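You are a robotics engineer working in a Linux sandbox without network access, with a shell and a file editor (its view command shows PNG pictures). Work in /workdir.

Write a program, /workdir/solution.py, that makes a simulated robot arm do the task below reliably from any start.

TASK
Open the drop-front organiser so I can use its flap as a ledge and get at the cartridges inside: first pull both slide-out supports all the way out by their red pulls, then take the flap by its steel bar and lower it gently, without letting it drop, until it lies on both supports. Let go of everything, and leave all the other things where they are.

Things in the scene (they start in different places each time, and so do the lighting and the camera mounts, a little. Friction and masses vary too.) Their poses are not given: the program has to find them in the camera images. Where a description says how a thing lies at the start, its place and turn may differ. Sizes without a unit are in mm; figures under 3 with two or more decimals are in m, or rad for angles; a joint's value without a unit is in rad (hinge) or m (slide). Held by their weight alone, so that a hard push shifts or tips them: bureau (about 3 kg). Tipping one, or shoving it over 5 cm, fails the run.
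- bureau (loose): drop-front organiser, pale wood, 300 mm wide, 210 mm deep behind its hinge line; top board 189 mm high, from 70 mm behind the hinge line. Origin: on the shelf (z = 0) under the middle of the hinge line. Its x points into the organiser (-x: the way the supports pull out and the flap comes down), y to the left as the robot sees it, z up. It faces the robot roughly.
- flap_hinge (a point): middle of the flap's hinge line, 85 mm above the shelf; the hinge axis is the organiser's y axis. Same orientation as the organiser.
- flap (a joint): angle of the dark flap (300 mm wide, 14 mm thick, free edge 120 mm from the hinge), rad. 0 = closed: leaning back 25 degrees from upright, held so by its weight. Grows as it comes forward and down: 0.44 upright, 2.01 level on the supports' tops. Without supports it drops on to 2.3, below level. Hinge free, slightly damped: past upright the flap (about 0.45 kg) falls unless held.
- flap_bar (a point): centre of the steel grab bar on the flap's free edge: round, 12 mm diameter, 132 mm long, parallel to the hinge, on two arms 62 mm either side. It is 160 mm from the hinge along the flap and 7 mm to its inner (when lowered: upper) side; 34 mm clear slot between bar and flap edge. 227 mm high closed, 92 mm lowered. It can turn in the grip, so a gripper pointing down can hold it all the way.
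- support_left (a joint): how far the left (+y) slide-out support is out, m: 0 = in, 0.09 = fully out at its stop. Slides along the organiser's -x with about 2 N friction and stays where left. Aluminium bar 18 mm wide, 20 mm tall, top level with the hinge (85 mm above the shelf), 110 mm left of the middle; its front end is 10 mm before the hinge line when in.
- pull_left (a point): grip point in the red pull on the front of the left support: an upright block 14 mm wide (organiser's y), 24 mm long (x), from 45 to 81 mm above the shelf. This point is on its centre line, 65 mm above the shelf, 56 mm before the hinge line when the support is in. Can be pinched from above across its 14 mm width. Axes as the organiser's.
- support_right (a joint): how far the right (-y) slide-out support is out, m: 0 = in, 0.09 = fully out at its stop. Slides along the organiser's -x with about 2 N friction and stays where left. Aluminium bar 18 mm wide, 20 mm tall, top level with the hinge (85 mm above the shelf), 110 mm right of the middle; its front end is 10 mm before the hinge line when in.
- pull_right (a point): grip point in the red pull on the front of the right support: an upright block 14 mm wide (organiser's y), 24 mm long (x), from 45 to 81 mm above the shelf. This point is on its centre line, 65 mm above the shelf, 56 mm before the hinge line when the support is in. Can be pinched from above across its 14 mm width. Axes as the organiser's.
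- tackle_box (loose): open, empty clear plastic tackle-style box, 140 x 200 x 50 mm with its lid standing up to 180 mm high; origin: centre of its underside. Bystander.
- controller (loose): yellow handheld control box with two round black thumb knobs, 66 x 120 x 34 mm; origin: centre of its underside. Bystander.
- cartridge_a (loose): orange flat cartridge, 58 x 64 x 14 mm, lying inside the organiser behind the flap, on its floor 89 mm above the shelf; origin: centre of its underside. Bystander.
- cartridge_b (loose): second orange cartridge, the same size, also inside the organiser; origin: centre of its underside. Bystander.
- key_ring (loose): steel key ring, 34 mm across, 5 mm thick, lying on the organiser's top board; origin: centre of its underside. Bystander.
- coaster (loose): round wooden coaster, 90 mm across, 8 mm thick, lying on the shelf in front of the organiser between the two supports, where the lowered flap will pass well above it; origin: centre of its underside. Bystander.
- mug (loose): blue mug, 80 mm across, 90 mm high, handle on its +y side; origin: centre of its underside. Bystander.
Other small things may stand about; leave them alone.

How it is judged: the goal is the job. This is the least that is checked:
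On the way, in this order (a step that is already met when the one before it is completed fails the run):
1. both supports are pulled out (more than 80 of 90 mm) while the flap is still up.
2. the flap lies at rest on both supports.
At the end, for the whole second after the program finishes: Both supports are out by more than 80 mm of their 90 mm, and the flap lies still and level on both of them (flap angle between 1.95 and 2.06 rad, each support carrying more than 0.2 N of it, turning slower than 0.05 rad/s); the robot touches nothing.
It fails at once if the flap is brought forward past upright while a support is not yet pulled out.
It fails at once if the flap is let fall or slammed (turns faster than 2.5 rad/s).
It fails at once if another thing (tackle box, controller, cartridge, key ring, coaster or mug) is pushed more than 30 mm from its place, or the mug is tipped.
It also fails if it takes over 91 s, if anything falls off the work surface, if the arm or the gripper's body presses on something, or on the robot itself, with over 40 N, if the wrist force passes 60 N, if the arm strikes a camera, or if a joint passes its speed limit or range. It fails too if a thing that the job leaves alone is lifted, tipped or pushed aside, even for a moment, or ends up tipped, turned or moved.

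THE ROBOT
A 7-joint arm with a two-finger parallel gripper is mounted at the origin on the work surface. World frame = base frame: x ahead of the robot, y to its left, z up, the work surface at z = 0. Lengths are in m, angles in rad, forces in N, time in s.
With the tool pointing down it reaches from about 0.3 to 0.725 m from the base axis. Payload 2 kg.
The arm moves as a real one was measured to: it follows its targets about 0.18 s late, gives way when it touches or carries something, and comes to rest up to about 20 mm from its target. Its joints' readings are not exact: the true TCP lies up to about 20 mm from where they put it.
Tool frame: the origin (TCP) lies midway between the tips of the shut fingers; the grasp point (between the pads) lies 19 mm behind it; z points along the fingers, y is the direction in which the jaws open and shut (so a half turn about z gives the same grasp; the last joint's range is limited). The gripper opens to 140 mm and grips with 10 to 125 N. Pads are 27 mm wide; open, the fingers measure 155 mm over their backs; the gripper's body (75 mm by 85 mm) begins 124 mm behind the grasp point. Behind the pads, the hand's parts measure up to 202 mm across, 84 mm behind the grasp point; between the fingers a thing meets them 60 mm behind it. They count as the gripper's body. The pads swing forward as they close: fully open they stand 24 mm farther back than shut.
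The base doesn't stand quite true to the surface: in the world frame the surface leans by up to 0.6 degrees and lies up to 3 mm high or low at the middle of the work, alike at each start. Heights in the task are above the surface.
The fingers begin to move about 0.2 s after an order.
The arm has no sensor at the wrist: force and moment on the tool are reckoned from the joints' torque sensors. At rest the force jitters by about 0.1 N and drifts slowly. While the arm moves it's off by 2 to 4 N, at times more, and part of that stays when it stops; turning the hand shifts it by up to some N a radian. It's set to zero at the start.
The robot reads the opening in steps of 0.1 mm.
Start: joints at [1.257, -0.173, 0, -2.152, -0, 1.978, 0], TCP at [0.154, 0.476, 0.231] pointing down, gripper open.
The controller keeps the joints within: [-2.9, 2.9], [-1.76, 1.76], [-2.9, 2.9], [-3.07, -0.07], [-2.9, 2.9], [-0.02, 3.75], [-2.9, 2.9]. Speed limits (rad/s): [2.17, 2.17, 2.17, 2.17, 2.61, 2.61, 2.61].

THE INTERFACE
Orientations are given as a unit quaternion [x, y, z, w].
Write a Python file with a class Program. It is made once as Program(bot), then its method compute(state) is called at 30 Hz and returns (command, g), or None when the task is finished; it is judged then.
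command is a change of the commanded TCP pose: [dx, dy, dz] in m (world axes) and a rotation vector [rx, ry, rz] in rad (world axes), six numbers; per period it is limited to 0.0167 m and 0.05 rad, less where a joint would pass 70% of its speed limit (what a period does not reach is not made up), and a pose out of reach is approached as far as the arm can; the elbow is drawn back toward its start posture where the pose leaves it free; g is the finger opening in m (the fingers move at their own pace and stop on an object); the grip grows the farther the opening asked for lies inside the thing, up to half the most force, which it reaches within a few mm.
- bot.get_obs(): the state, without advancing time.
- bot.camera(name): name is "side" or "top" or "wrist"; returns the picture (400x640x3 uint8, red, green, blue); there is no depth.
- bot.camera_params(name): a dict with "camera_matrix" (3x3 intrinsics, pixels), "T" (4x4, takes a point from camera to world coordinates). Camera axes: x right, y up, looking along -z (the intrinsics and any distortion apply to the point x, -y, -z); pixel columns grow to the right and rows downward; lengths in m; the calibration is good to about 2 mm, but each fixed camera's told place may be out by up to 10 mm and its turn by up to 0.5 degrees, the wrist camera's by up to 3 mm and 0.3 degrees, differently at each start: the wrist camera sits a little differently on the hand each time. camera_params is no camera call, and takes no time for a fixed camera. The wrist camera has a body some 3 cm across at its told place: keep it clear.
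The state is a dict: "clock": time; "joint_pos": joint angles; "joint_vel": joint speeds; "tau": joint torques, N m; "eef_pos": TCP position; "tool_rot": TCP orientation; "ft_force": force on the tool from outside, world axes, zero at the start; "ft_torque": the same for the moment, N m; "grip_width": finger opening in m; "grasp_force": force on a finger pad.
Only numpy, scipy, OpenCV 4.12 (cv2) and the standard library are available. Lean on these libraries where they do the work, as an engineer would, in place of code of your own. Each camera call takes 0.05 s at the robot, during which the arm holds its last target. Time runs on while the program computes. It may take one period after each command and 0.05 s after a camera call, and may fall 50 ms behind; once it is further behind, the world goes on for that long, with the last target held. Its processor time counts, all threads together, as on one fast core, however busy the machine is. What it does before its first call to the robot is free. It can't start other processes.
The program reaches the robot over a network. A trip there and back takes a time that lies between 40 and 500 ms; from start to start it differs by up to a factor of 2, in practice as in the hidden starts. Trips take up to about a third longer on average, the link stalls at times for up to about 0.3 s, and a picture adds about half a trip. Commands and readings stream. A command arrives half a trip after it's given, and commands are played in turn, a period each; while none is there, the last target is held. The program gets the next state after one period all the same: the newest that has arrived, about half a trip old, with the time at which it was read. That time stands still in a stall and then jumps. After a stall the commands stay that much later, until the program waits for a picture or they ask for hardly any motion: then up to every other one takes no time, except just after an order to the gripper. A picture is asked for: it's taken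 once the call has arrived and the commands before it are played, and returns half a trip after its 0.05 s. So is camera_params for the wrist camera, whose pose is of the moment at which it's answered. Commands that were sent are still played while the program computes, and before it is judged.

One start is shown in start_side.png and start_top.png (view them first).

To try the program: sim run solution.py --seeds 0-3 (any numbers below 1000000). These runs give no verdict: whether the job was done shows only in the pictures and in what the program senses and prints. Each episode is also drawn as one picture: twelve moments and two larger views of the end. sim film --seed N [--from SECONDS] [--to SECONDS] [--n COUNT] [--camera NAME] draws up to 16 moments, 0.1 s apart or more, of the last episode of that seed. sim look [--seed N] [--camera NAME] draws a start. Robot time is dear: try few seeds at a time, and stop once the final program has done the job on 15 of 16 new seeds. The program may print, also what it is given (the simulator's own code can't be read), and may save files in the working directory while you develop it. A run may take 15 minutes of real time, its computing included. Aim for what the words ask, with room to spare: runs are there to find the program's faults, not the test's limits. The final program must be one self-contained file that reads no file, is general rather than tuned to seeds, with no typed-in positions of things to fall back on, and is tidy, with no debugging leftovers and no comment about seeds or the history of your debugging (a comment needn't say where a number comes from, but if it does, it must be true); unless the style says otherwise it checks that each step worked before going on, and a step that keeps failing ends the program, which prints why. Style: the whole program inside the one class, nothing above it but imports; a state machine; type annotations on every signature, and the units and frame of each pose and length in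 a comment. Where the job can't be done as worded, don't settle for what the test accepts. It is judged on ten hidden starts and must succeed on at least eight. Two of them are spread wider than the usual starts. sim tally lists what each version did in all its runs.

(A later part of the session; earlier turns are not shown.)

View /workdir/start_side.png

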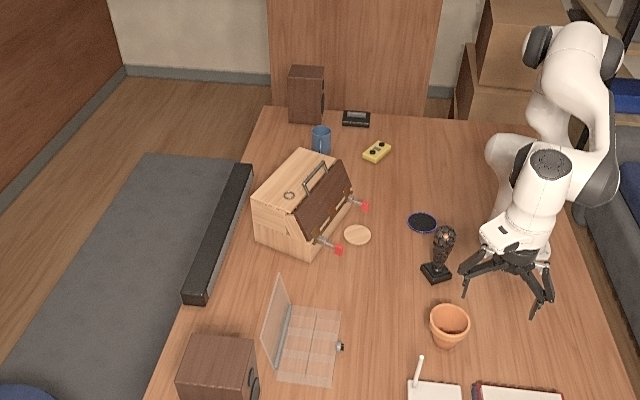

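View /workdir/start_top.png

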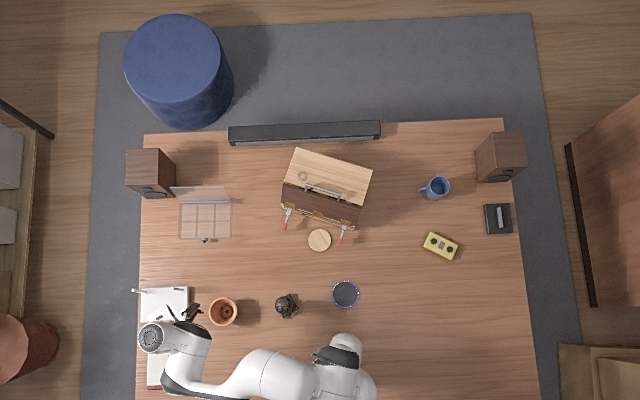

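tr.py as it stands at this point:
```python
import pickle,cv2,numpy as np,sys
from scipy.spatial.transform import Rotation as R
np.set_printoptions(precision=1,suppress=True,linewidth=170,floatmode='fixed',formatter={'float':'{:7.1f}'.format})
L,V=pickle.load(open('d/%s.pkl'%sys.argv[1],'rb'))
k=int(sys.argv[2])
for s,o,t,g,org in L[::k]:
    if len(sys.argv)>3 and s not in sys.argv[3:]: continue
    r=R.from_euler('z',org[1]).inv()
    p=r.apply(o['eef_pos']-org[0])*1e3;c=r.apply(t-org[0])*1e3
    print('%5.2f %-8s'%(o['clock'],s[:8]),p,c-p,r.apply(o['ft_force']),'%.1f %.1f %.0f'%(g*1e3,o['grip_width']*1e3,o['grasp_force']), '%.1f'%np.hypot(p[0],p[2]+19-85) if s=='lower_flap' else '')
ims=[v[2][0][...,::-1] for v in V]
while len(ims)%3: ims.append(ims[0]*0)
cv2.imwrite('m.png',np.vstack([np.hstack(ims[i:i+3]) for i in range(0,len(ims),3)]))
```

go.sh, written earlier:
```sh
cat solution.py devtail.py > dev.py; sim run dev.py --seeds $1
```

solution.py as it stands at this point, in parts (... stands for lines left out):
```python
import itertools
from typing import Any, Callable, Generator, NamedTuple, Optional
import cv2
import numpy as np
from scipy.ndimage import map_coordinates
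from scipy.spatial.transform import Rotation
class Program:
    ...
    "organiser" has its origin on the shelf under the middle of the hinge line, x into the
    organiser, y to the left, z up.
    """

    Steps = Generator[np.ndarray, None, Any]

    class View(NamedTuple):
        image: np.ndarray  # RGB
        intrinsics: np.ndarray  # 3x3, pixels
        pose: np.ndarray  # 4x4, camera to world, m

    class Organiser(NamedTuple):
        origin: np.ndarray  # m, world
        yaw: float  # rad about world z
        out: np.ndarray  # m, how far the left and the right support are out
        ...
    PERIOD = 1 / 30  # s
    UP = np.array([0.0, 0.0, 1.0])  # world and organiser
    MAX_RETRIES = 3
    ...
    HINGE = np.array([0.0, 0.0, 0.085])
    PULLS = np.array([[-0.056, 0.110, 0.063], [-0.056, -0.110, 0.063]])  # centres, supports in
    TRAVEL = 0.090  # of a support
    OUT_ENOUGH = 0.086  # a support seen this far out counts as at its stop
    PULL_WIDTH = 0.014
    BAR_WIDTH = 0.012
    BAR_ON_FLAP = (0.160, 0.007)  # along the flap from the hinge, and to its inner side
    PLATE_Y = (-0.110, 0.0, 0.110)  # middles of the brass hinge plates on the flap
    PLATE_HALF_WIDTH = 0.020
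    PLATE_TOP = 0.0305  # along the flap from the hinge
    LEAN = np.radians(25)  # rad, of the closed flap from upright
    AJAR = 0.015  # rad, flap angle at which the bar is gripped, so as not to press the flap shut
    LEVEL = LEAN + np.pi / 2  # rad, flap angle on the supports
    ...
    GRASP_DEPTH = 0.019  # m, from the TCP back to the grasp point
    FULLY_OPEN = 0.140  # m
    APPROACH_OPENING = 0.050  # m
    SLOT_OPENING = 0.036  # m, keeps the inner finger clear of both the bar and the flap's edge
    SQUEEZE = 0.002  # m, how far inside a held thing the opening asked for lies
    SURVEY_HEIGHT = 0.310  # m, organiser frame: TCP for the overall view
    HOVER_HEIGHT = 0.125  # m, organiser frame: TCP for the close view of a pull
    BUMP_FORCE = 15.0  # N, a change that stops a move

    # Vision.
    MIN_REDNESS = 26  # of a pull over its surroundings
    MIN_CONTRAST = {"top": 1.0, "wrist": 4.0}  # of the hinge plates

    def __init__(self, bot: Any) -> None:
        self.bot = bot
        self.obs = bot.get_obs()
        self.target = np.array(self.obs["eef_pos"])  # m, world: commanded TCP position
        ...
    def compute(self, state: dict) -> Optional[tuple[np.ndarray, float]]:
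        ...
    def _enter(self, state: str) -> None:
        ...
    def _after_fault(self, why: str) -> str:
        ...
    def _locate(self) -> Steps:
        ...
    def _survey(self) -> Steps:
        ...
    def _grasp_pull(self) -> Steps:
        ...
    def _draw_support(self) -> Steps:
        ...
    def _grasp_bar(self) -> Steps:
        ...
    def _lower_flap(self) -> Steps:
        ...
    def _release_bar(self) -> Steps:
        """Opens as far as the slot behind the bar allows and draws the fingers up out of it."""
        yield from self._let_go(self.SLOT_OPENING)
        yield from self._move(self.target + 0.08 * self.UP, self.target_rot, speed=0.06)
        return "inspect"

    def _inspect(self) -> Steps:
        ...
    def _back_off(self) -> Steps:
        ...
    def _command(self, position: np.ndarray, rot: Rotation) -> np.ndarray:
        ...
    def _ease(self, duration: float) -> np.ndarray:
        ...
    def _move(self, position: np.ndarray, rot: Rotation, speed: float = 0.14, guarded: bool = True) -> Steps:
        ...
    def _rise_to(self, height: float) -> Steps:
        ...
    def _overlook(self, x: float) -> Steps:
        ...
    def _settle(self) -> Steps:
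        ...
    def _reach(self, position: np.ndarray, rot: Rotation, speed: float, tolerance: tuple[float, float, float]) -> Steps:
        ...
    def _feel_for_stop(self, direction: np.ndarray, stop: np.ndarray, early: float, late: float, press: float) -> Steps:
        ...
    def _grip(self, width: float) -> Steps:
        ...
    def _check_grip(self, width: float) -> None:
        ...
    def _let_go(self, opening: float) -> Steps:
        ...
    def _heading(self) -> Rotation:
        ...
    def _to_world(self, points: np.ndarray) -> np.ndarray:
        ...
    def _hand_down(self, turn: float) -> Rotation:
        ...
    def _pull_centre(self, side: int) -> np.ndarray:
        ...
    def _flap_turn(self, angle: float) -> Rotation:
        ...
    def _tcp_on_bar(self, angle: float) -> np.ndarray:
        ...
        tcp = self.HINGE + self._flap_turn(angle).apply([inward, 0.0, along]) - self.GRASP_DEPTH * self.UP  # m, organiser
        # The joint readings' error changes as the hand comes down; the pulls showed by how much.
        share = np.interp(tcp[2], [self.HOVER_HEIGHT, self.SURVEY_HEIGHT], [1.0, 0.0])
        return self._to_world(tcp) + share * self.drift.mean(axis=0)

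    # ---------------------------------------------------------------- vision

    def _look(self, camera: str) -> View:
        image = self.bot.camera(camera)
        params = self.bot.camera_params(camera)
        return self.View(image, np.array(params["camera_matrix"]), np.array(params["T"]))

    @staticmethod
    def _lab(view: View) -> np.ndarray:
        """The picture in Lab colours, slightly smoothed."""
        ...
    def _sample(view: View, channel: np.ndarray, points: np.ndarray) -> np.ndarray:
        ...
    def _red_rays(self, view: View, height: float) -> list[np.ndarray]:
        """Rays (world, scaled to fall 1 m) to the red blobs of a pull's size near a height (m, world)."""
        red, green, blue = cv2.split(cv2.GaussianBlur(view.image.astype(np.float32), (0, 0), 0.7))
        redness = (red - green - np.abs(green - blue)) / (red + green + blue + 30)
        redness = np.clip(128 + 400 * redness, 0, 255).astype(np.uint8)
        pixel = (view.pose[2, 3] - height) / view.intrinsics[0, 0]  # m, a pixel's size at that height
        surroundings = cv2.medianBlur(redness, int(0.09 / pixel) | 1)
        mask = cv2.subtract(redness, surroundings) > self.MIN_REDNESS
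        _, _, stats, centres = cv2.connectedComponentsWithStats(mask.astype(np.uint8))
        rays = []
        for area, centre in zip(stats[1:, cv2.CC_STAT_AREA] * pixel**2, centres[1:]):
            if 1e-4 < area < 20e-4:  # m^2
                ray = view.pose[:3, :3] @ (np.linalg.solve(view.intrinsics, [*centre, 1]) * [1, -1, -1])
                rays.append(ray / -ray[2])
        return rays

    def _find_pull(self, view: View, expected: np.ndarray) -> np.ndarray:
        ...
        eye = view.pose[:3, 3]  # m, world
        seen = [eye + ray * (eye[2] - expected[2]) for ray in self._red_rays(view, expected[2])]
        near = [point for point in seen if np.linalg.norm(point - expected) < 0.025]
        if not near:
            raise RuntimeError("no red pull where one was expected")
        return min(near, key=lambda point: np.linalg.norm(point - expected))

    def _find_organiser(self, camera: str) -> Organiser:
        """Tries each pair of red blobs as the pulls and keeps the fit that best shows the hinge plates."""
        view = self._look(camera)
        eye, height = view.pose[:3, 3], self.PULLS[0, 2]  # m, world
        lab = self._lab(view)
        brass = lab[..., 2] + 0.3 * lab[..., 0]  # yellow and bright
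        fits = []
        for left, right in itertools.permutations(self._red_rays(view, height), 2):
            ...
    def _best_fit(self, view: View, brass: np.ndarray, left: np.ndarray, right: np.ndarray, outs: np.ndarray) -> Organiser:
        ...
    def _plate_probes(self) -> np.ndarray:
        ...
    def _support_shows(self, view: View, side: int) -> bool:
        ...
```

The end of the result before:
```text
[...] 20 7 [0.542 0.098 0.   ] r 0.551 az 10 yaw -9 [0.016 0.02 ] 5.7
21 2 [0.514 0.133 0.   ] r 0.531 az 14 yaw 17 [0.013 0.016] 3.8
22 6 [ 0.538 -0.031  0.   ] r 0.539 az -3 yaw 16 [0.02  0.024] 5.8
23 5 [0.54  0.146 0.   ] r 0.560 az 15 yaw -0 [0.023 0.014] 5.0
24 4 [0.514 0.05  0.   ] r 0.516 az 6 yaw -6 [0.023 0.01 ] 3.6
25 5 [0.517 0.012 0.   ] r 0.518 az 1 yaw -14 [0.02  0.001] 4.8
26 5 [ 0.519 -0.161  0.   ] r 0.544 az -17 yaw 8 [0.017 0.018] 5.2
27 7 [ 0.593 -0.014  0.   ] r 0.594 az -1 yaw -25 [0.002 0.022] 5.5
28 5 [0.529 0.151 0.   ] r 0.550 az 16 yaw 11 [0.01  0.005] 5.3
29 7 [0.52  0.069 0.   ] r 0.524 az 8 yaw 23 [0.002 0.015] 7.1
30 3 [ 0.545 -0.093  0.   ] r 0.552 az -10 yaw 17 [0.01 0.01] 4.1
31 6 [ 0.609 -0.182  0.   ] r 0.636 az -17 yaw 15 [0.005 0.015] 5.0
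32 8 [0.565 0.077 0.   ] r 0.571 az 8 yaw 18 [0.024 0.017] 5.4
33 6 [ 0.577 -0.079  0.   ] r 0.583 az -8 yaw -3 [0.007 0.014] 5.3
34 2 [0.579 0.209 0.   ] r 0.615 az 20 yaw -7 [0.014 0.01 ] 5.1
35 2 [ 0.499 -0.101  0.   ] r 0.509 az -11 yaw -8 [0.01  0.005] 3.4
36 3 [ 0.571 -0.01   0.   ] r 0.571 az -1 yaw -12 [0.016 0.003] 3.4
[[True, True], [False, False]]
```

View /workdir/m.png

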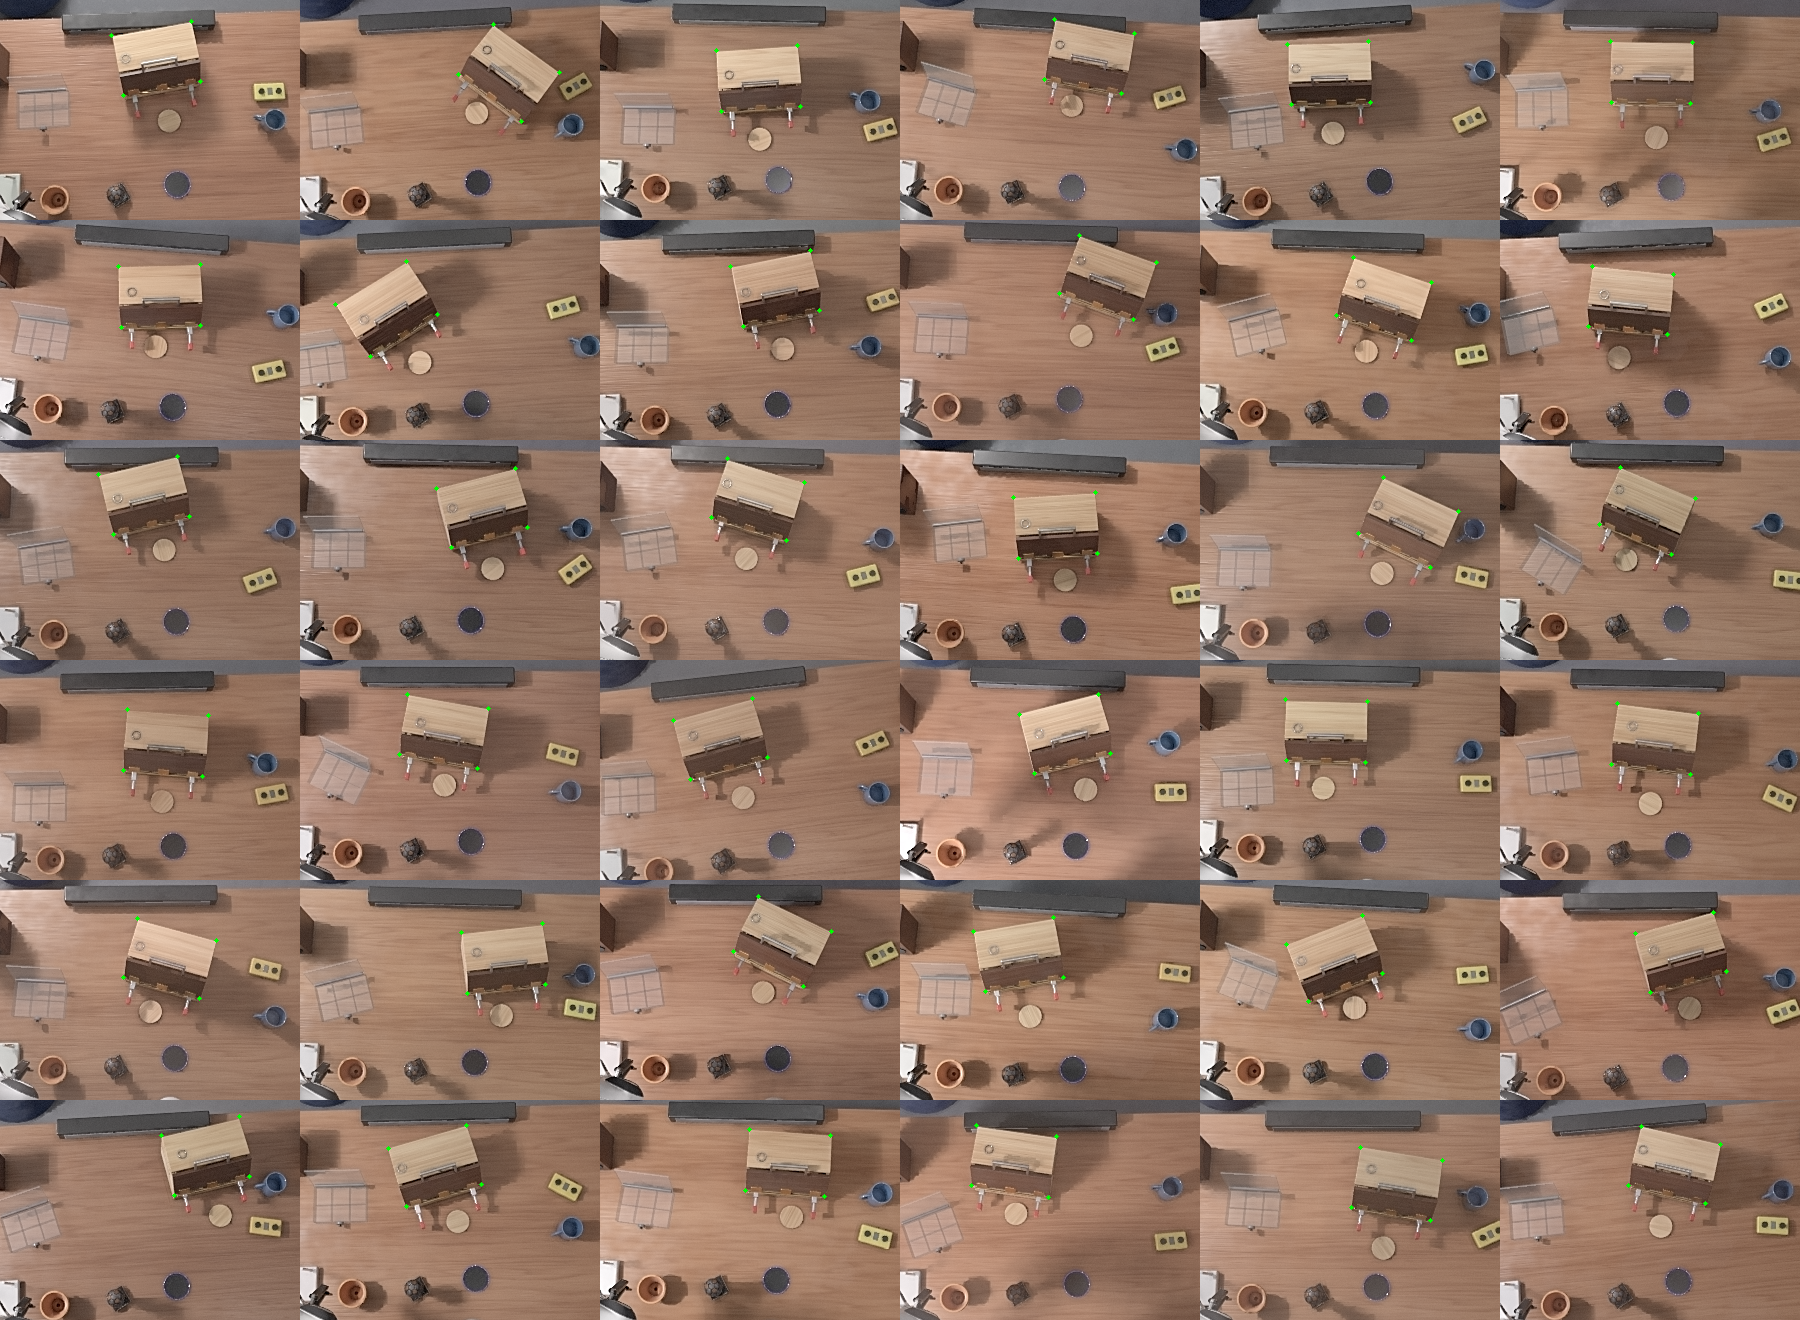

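```bash
cd /workdir; cat > a.py <<'E'
import pickle,cv2,numpy as np,time
from solution import Program as P
log,pics=pickle.load(open('d/probe.pkl','rb'))
p=P.__new__(P)
v0=P.View(pics[0][1],pics[0][2]['camera_matrix'],pics[0][2]['T'])
for thr in (14,18,22,26,30,34,38):
  p.MIN_REDNESS=thr;bad=[];n=[]
  for s,k in list(zip(range(1,7),(1,3,5,7,9,11)))+list(zip(range(7,37),range(14,44))):
    v=v0._replace(image=cv2.imread(f'pics/look_{k}.png')[...,::-1].copy());p._look=lambda c:v
    n.append(len(p._red_rays(v,.063)))
    try:
        o=p._find_organiser('top')
        if o.contrast<2.7: bad.append((s,o.contrast))
    except Exception as e: bad.append(s)
  print(thr,bad,max(n))
E
python3 a.py; sh go.sh 8; sh go.sh 31; sh go.sh 2
```

```text
14 [] 18
18 [] 14
22 [] 9
26 [] 9
30 [] 7
34 [12, 15, 19, 21, 30, 35] 6
38 [9, 11, 12, 15, 16, 18, 19, 21, 25, 30, 32, 35] 6
seed 8: ran (59.07 s, 0.16 s of it while the program computed)
  peaks (forces smoothed over 0.04 s; joint_speed as a share of its limit): {'wrist_N': 6.59, 'joint_speed': 0.4}
  printed:
    tag 233573
     org [0.5207 0.2009 0.    ] 29.66 [0.01   0.0035] 5.1
    0.9 survey;  org [0.5326 0.196  0.0114] 28.59 [0.007  0.0005] 18.9
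    4.4 grasp_pull;  pull shift [-0.0005  0.0064  0.    ]
    11.4 draw_support; 16.9 grasp_pull;  pull shift [-0.0004  0.0025  0.    ]
    23.3 draw_support; 29.2 survey;  org [0.5327 0.1962 0.0101] 28.61 [0.0895 0.0905] 20.2
    31.5 grasp_bar; 41.1 lower_flap; 52.3 release_bar; 54.2 inspect;  pull shift [0.0007 0.0004 0.    ]
     pull shift [ 0.0002 -0.0002  0.    ]
    done: the flap lies on both supports
    57.2 end
seed 8 drawn, picture: /workdir/pics/film_3_8.png
1 run
seed 31: ran (61.35 s, 0.17 s of it while the program computed)
  peaks (forces smoothed over 0.04 s; joint_speed as a share of its limit): {'wrist_N': 5.6, 'joint_speed': 0.42}
  printed:
    tag 215326
     org [ 0.635  -0.2068  0.    ] 10.26 [0.003  0.0135] 5.2
    0.9 survey;  org [ 0.6203 -0.2253  0.0088] 9.45 [0.001 0.012] 20.2
    6.7 grasp_pull;  pull shift [0.0021 0.0042 0.    ]
    14.3 draw_support; 20.1 grasp_pull;  pull shift [0.0024 0.003  0.    ]
    26.5 draw_support; 32.6 survey;  org [ 0.6205 -0.2263  0.0058] 9.15 [0.091  0.0915] 21.5
    34.9 grasp_bar; 43.4 lower_flap; 54.5 release_bar; 56.5 inspect;  pull shift [0.0008 0.0011 0.    ]
     pull shift [0.0013 0.0009 0.    ]
    done: the flap lies on both supports
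    59.5 end
seed 31 drawn, picture: /workdir/pics/film_4_31.png
1 run
seed 2: ran (59.34 s, 0.16 s of it while the program computed)
  peaks (forces smoothed over 0.04 s; joint_speed as a share of its limit): {'wrist_N': 7.18, 'joint_speed': 0.44}
  printed:
    tag 214654
     org [ 0.5786 -0.1127  0.    ] -40.9 [0.0215 0.0175] 6.4
    1.0 survey;  org [ 0.5746 -0.1304  0.0076] -42.24 [0.0205 0.015 ] 21.8
    6.1 grasp_pull;  pull shift [-0.0044  0.0039  0.    ]
    13.1 draw_support; 18.2 grasp_pull;  pull shift [-0.0016  0.0009  0.    ]
    25.2 draw_support; 30.6 survey;  org [ 0.5745 -0.1313  0.006 ] -42.23 [0.0895 0.09  ] 22.4
    33.2 grasp_bar; 41.0 lower_flap; 52.4 release_bar; 54.4 inspect;  pull shift [-0.0001  0.0006  0.    ]
     pull shift [ 0.0001 -0.0002  0.    ]
    done: the flap lies on both supports
    57.5 end
seed 2 drawn, picture: /workdir/pics/film_5_2.png
1 run
```

```bash
cd /workdir; python3 tr.py 233573 7 lower_flap release_bar| tail -32; python3 tr.py 215326 9 grasp_bar lower_flap release_bar;  sim film --seed 8 --from 12 --to 54 --n 12 --camera top
```

View /workdir/pics/film_3_8.png

```text
46.96 lower_fl [ -134.4     1.6   154.2] [  -10.7     3.0   -19.3] [    3.5    -2.4     0.4] 10.0 10.6 20 160.8
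47.11 lower_fl [ -138.6     1.8   147.5] [  -10.5     2.9   -21.8] [    2.5    -2.1     0.8] 10.0 10.8 21 160.8
47.40 lower_fl [ -145.3     2.6   134.9] [   -6.9     2.1   -17.7] [    2.0    -2.7    -0.3] 10.0 10.8 21 160.8
47.65 lower_fl [ -149.1     2.8   126.5] [   -5.6     1.8   -17.1] [    2.8    -1.8     0.4] 10.0 10.8 21 160.9
47.88 lower_fl [ -152.1     2.9   118.6] [   -4.3     1.7   -16.2] [    3.1    -2.3     0.4] 10.0 10.8 21 160.9
48.12 lower_fl [ -154.5     3.1   111.3] [   -3.2     1.5   -14.8] [    3.3    -1.5     0.3] 10.0 10.8 21 161.0
48.35 lower_fl [ -156.2     3.3   105.7] [   -2.3     1.2   -13.9] [    3.4    -2.0    -1.0] 10.0 10.8 21 161.2
48.57 lower_fl [ -157.3     3.4   101.2] [   -1.7     1.0   -12.9] [    4.0    -1.4    -1.8] 10.0 10.8 21 161.2
48.81 lower_fl [ -158.4     3.5    96.7] [   -0.9     0.9   -10.4] [    3.2    -2.3    -1.0] 10.0 10.8 21 161.3
49.06 lower_fl [ -159.3     3.6    92.4] [   -0.1     0.9    -6.9] [    2.7    -2.6    -0.6] 10.0 10.8 21 161.4
49.29 lower_fl [ -159.8     3.6    89.8] [    0.4     0.8    -6.1] [    2.4    -1.8    -0.8] 10.0 10.8 21 161.5
49.52 lower_fl [ -160.0     3.7    88.5] [    0.6     0.8    -6.8] [    3.2    -1.0    -0.9] 10.0 10.8 21 161.6
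49.73 lower_fl [ -160.2     3.7    87.4] [    0.8     0.8    -7.5] [    4.0    -0.8    -0.7] 10.0 10.8 21 161.6
49.98 lower_fl [ -160.5     3.7    85.2] [    1.1     0.8    -7.2] [    3.6    -0.7    -0.4] 10.0 10.8 21 161.7
50.23 lower_fl [ -160.8     3.7    83.1] [    1.4     0.7    -7.0] [    3.3    -0.8    -1.0] 10.0 10.8 21 161.7
50.45 lower_fl [ -161.0     3.8    81.3] [    1.6     0.7    -7.0] [    3.4    -0.9    -0.6] 10.0 10.8 20 161.8
50.68 lower_fl [ -161.2     3.8    79.4] [    1.8     0.7    -6.9] [    3.8    -1.0    -0.3] 10.0 10.8 20 161.8
50.92 lower_fl [ -161.4     3.8    77.4] [    2.0     0.6    -6.8] [    2.8    -1.2    -0.3] 10.0 10.8 20 161.8
51.15 lower_fl [ -161.6     3.8    75.5] [    2.2     0.6    -6.8] [    2.8    -1.2    -0.7] 10.0 10.8 20 161.9
51.39 lower_fl [ -161.7     3.9    73.6] [    2.3     0.6    -6.7] [    3.2    -0.4    -0.6] 10.0 10.8 20 161.9
51.62 lower_fl [ -161.8     3.9    71.7] [    2.4     0.6    -6.8] [    3.5    -0.2    -1.2] 10.0 10.8 20 161.9
51.84 lower_fl [ -161.9     3.9    69.9] [    2.5     0.6    -6.8] [    3.4     0.6    -0.9] 10.0 10.8 20 162.0
52.08 lower_fl [ -161.9     3.9    69.6] [    2.5     0.6    -8.3] [    2.7     0.8     2.5] 10.0 10.8 21 162.0
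52.33 release_ [ -161.9     3.9    69.5] [    2.5     0.6    -9.6] [    2.4     0.8     3.4] 36.0 10.8 21 
52.55 release_ [ -161.9     3.9    69.5] [    2.5     0.6    -9.6] [    1.8     1.1     5.3] 36.0 10.8 21 
52.79 release_ [ -161.9     3.9    69.4] [    2.5     0.6    -9.5] [    2.5     0.8     1.0] 36.0 11.6 7 
52.98 release_ [ -164.9     4.5    63.6] [    5.5    -0.0    -0.4] [    3.2    -1.4    -0.9] 36.0 36.0 0 
53.26 release_ [ -165.7     4.6    60.6] [    6.3    -0.2    15.9] [    4.3    -1.6    -0.7] 36.0 36.0 0 
53.49 release_ [ -165.7     4.6    60.6] [    6.3    -0.1    34.9] [    4.4    -1.6    -0.9] 36.0 36.0 0 
53.73 release_ [ -162.8     4.0    64.2] [    3.4     0.4    51.4] [    3.0    -1.3    -1.3] 36.0 36.0 0 
53.96 release_ [ -158.9     3.4    80.3] [   -0.5     1.1    51.6] [    1.3    -0.6    -1.7] 36.0 36.0 0 
54.19 release_ [ -158.1     3.3   102.3] [   -1.3     1.2    37.5] [    2.2    -0.9    -0.1] 36.0 36.0 0 
35.52 grasp_ba [  -24.2     1.9   308.7] [    1.0    -1.0     2.1] [   -0.3    -0.6     0.7] 50.0 139.9 0 
35.79 grasp_ba [  -22.7     3.1   308.4] [   11.3    -2.1    -3.9] [   -0.7    -1.8    -0.3] 50.0 101.0 0 
36.11 grasp_ba [  -15.2     4.5   303.5] [   20.9    -3.3    -8.1] [    0.4    -0.4    -0.7] 50.0 50.0 0 
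36.42 grasp_ba [   -3.2     3.7   296.3] [   28.4    -2.3   -11.4] [   -1.0    -1.1    -0.0] 50.0 50.0 0 
36.72 grasp_ba [   15.3     4.5   285.4] [   29.1    -2.8   -10.9] [   -0.2    -1.3     0.8] 50.0 50.0 0 
37.02 grasp_ba [   34.6     5.0   274.1] [   26.0    -3.2    -8.3] [   -1.9     0.5    -1.0] 50.0 50.0 0 
37.32 grasp_ba [   51.3     5.2   264.6] [   19.5    -3.2    -4.3] [    0.2    -0.2    -0.1] 50.0 50.0 0 
37.80 grasp_ba [   70.5     5.1   254.5] [    2.5    -3.2     4.7] [   -0.4     0.0    -1.8] 50.0 50.0 0 
38.14 grasp_ba [   74.1     5.1   254.1] [   -1.1    -3.2     5.0] [   -0.0     0.8    -0.2] 50.0 50.0 0 
38.43 grasp_ba [   73.7     3.5   254.7] [   -0.6    -1.6     4.4] [   -0.7     1.8    -0.3] 50.0 50.0 0 
38.73 grasp_ba [   72.9     1.6   254.5] [    0.2     0.3     4.6] [   -1.1     1.7     0.6] 50.0 50.0 0 
39.04 grasp_ba [   72.3     0.3   254.4] [    0.7     1.7     4.7] [   -1.4     0.8     1.3] 50.0 50.0 0 
39.33 grasp_ba [   72.3     0.1   254.3] [    0.7     1.8    -1.7] [   -1.5     0.9     1.4] 50.0 50.0 0 
39.62 grasp_ba [   72.2     0.4   252.8] [    0.8     1.6   -19.9] [   -1.7     0.6     2.5] 50.0 50.0 0 
39.93 grasp_ba [   69.6     2.1   237.4] [    3.4    -0.2   -23.3] [   -2.9     0.1     0.6] 50.0 50.0 0 
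40.38 grasp_ba [   70.9     1.5   207.7] [    2.1     0.5     1.4] [   -1.7     0.7    -1.5] 50.0 50.0 0 
40.67 grasp_ba [   70.7     1.6   204.9] [    2.3     0.4     4.2] [   -1.5     1.0     0.2] 50.0 50.0 0 
41.11 grasp_ba [   75.2     0.2   205.4] [    0.2     2.1     7.9] [   -1.8     0.7    -0.9] 50.0 50.0 0 
41.34 grasp_ba [   76.5     0.7   207.7] [   -1.2     1.7     5.7] [   -1.2     0.5    -1.6] 50.0 50.0 0 
41.71 grasp_ba [   75.4     0.9   208.0] [   -0.1     1.5     5.3] [   -0.5     0.9    -0.5] 50.0 50.0 0 
42.01 grasp_ba [   75.3     0.9   207.8] [    0.0     1.5     5.6] [   -0.3     0.8    -0.5] 43.8 50.0 0 
42.30 grasp_ba [   75.4     0.9   207.7] [   -0.0     1.5     5.6] [   -0.5     0.9    -0.4] 22.7 50.0 0 
42.62 grasp_ba [   75.3     0.9   207.7] [   -0.0     1.5     5.7] [   -0.7     1.0    -0.3] 10.0 42.1 0 
43.26 grasp_ba [   75.5     0.9   207.8] [   -0.2     1.5     5.5] [   -0.8     0.5    -0.4] 10.0 10.8 19 
43.54 lower_fl [   75.5     0.9   207.8] [   -0.7     1.5     5.8] [   -0.6     0.4    -0.3] 10.0 10.8 19 160.7
43.87 lower_fl [   75.5     0.9   207.8] [   -3.3     1.5     7.0] [   -0.6     0.4    -0.4] 10.0 10.8 19 160.7
44.15 lower_fl [   75.5     0.9   207.8] [   -8.0     1.4     9.0] [   -0.0     0.5    -1.0] 10.0 10.8 19 160.7
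44.42 lower_fl [   74.5     0.8   208.4] [  -13.8     1.4    11.1] [    0.1     0.4    -1.3] 10.0 10.8 19 160.7
44.77 lower_fl [   70.6     0.7   210.4] [  -18.5     1.5    12.0] [   -0.5    -0.3    -1.6] 10.0 10.8 19 160.7
45.02 lower_fl [   66.7     0.6   212.3] [  -25.1     1.5    12.9] [    0.2     0.0    -0.9] 10.0 10.8 19 160.8
45.35 lower_fl [   58.0     0.3   216.2] [  -28.5     1.7    11.3] [    1.4     1.1    -0.2] 10.0 10.8 19 161.0
45.66 lower_fl [   47.4     0.1   220.2] [  -31.5     1.9     8.8] [    3.2     0.7    -0.4] 10.0 10.8 19 161.3
45.96 lower_fl [   35.2    -0.2   223.7] [  -34.0     2.1     5.6] [    2.3     1.9    -1.9] 10.0 10.8 19 161.6
46.26 lower_fl [   21.4    -0.5   226.5] [  -35.8     2.4     1.7] [    1.4    -0.1    -1.1] 10.0 10.8 19 161.9
46.56 lower_fl [    6.2    -0.8   228.2] [  -36.7     2.7    -2.8] [    3.0     2.0     0.9] 10.0 10.8 19 162.3
46.86 lower_fl [  -10.4    -1.0   228.4] [  -36.4     3.1    -7.5] [    0.3    -0.0    -0.2] 10.0 10.8 19 162.8
47.17 lower_fl [  -28.7    -1.3   225.5] [  -34.1     3.5   -10.9] [   -0.4    -0.1     2.6] 10.0 10.8 19 162.0
47.45 lower_fl [  -45.5    -1.5   220.6] [  -32.6     3.8   -14.2] [    0.9     1.1     4.2] 10.0 10.8 19 161.2
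47.76 lower_fl [  -63.6    -1.8   213.2] [  -28.9     4.2   -16.4] [   -0.9     0.9     1.3] 10.0 10.8 20 160.3
48.05 lower_fl [  -79.8    -1.9   204.2] [  -25.8     4.5   -18.3] [   -1.2    -0.1     2.0] 10.0 10.8 20 159.6
48.37 lower_fl [  -95.9    -2.0   192.6] [  -21.2     4.9   -18.6] [   -3.1    -1.3     1.6] 10.0 10.8 20 158.9
48.64 lower_fl [ -108.4    -2.1   181.4] [  -18.6     5.2   -19.9] [   -1.4    -2.6     0.9] 10.0 10.8 20 158.3
48.96 lower_fl [ -120.8    -2.2   167.6] [  -14.5     5.4   -18.8] [   -3.2    -2.2     3.8] 10.0 10.8 21 157.8
49.26 lower_fl [ -130.5    -2.2   154.2] [  -11.3     5.7   -17.9] [   -2.9    -1.0     0.5] 10.0 10.8 21 157.5
49.55 lower_fl [ -138.1    -2.2   141.3] [   -8.7     5.9   -16.8] [   -2.9    -0.7     0.3] 10.0 10.8 21 157.3
49.83 lower_fl [ -143.7    -2.2   129.8] [   -6.9     5.9   -16.1] [   -2.8    -2.2     0.6] 10.0 10.8 21 157.2
50.14 lower_fl [ -148.0    -2.3   118.8] [   -5.3     5.9   -14.5] [   -1.2    -1.8    -1.0] 10.0 10.8 21 157.1
50.46 lower_fl [ -151.0    -1.8   109.9] [   -3.9     5.5   -13.4] [    1.2    -2.6    -1.2] 10.0 10.8 21 157.3
50.77 lower_fl [ -153.1    -1.2   102.8] [   -2.9     4.8   -12.1] [    1.7    -3.8    -1.8] 10.0 10.8 21 157.5
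51.06 lower_fl [ -154.7    -1.1    96.1] [   -1.9     4.5    -9.1] [   -1.2    -4.8    -2.8] 10.0 10.8 21 157.6
51.36 lower_fl [ -155.7    -1.1    91.0] [   -1.0     4.4    -5.2] [   -0.2    -3.3    -1.6] 10.0 10.8 21 157.7
51.65 lower_fl [ -156.1    -1.1    88.3] [   -0.6     4.4    -4.9] [    0.5    -3.0    -2.1] 10.0 10.8 21 157.7
51.97 lower_fl [ -156.3    -1.1    87.1] [   -0.4     4.4    -6.1] [    0.2    -2.1    -2.7] 10.0 10.8 21 157.8
52.07 lower_fl [ -156.4    -1.1    86.3] [   -0.3     4.4    -7.7] [    0.0    -2.0    -2.4] 10.0 10.8 21 157.7
52.56 lower_fl [ -157.0    -1.0    82.4] [    0.2     4.4    -6.2] [    1.1    -2.9    -1.5] 10.0 10.8 21 157.8
52.86 lower_fl [ -157.2    -1.0    80.3] [    0.5     4.4    -6.5] [    0.7    -2.2    -1.2] 10.0 10.8 21 157.8
53.09 lower_fl [ -157.4    -1.0    78.4] [    0.7     4.4    -7.0] [    0.9    -2.7    -1.8] 10.0 10.8 21 157.9
53.46 lower_fl [ -157.6    -1.0    75.4] [    0.9     4.3    -6.4] [    0.9    -2.1    -0.9] 10.0 10.8 21 157.9
53.76 lower_fl [ -157.7    -1.0    73.0] [    1.0     4.3    -6.4] [   -0.2    -3.0    -0.9] 10.0 10.8 21 157.9
54.03 lower_fl [ -157.9    -0.9    70.8] [    1.1     4.3    -6.6] [   -0.2    -2.4    -1.2] 10.0 10.8 21 157.9
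54.37 lower_fl [ -157.9    -0.9    70.6] [    1.1     4.3    -8.9] [   -1.3    -1.8     2.5] 10.0 10.8 21 157.9
54.64 release_ [ -157.9    -0.9    70.6] [    1.1     4.3    -9.3] [   -1.6    -1.8     3.7] 36.0 10.8 21 
54.96 release_ [ -157.9    -0.9    70.4] [    1.2     4.3    -9.2] [   -1.8    -1.6     5.4] 36.0 10.8 21 
55.27 release_ [ -162.9     5.0    61.4] [    6.1    -1.7     4.5] [   -0.4    -0.1     0.3] 36.0 36.0 0 
55.57 release_ [ -162.9     5.2    60.7] [    6.2    -1.8    24.9] [   -0.9     0.4     0.5] 36.0 36.0 0 
55.86 release_ [ -162.2     4.6    62.3] [    5.5    -1.2    49.1] [   -1.1     1.0    -0.1] 36.0 36.0 0 
56.16 release_ [ -156.7     0.6    81.8] [   -0.0     2.8    51.4] [   -1.1     0.8    -0.7] 36.0 36.0 0 
picture: /workdir/pics/part_0_8.png
```

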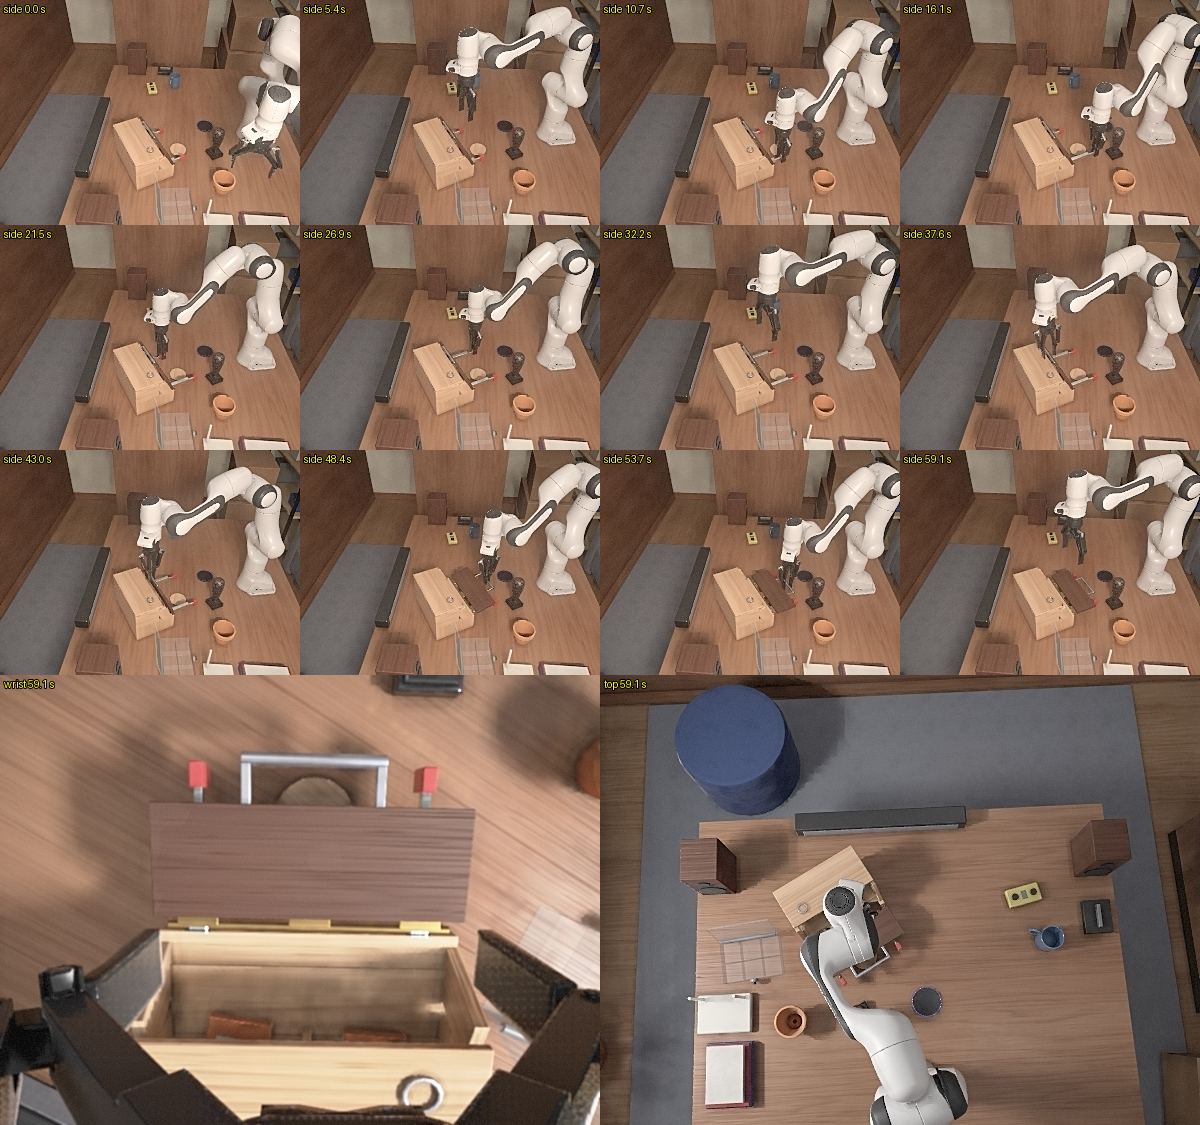

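```bash
cd /workdir; python3 - <<'E'
s=open('solution.py').read()
def rep(a,b):
    global s
    assert s.count(a)==1,a
    s=s.replace(a,b)
rep('MIN_REDNESS = 26  # of a pull over its surroundings','MIN_REDNESS = {"top": 20, "wrist": 26}  # of a pull over its surroundings')
rep('> self.MIN_REDNESS\n','> self.MIN_REDNESS[view.camera]\n')
rep('        image: np.ndarray  # RGB\n','        camera: str\n        image: np.ndarray  # RGB\n')
rep('self.View(image,','self.View(camera, image,')
rep('''        """Opens as far as the slot behind the bar allows and draws the fingers up out of it."""
''','''        """Eases the press on the bar, opens as far as the slot allows and draws the fingers up out of it."""
        yield from self._move(self.target + 0.003 * self.UP, self.target_rot)
''')
open('solution.py','w').write(s)
E
sed -i 's/v\[2\]\[0\]/v[2][1]/' tr.py
cat solution.py devtail.py > fault.py; cat >> fault.py <<'E'
Dev=Program
class Program(Dev):
    n=0
    def _find_pull(s,v,e):
        p=super()._find_pull(v,e); s.n+=1
        return p+s._heading().apply([-.035,0,0]) if s.n==2 else p
E
sim run fault.py --seeds 16
```

```text
seed 16: ran (70.96 s, 0.27 s of it while the program computed)
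  peaks (forces smoothed over 0.04 s; joint_speed as a share of its limit): {'wrist_N': 6.75, 'joint_speed': 0.39}
  printed:
    tag 209727
     org [0.5152 0.0114 0.    ] 6.66 [0.0205 0.005 ] 5.6
    0.8 survey;  org [0.5314 0.01   0.0114] 5.55 [0.0185 0.0025] 18.0
    5.1 grasp_pull;  pull shift [-0.0012  0.0074  0.    ]
    11.9 draw_support; 17.5 grasp_pull;  pull shift [-0.0013  0.0033  0.    ]
    grasp_pull failed: no grip: 0 N at 0.012 m
    25.0 back_off; 27.4 survey;  org [0.5311 0.0093 0.0129] 5.56 [0.0885 0.002 ] 16.7
    29.2 grasp_pull;  pull shift [-0.0018  0.0034  0.    ]
    36.2 draw_support; 42.0 survey;  org [0.5317 0.0091 0.0109] 5.5 [0.0895 0.0895] 16.9
    44.6 grasp_bar; 53.1 lower_flap; 64.2 release_bar; 66.3 inspect;  pull shift [0.0009 0.0016 0.    ]
     pull shift [-0.0008  0.001   0.    ]
    done: the flap lies on both supports
    69.2 end
seed 16 drawn, picture: /workdir/pics/film_6_16.png
1 run
```

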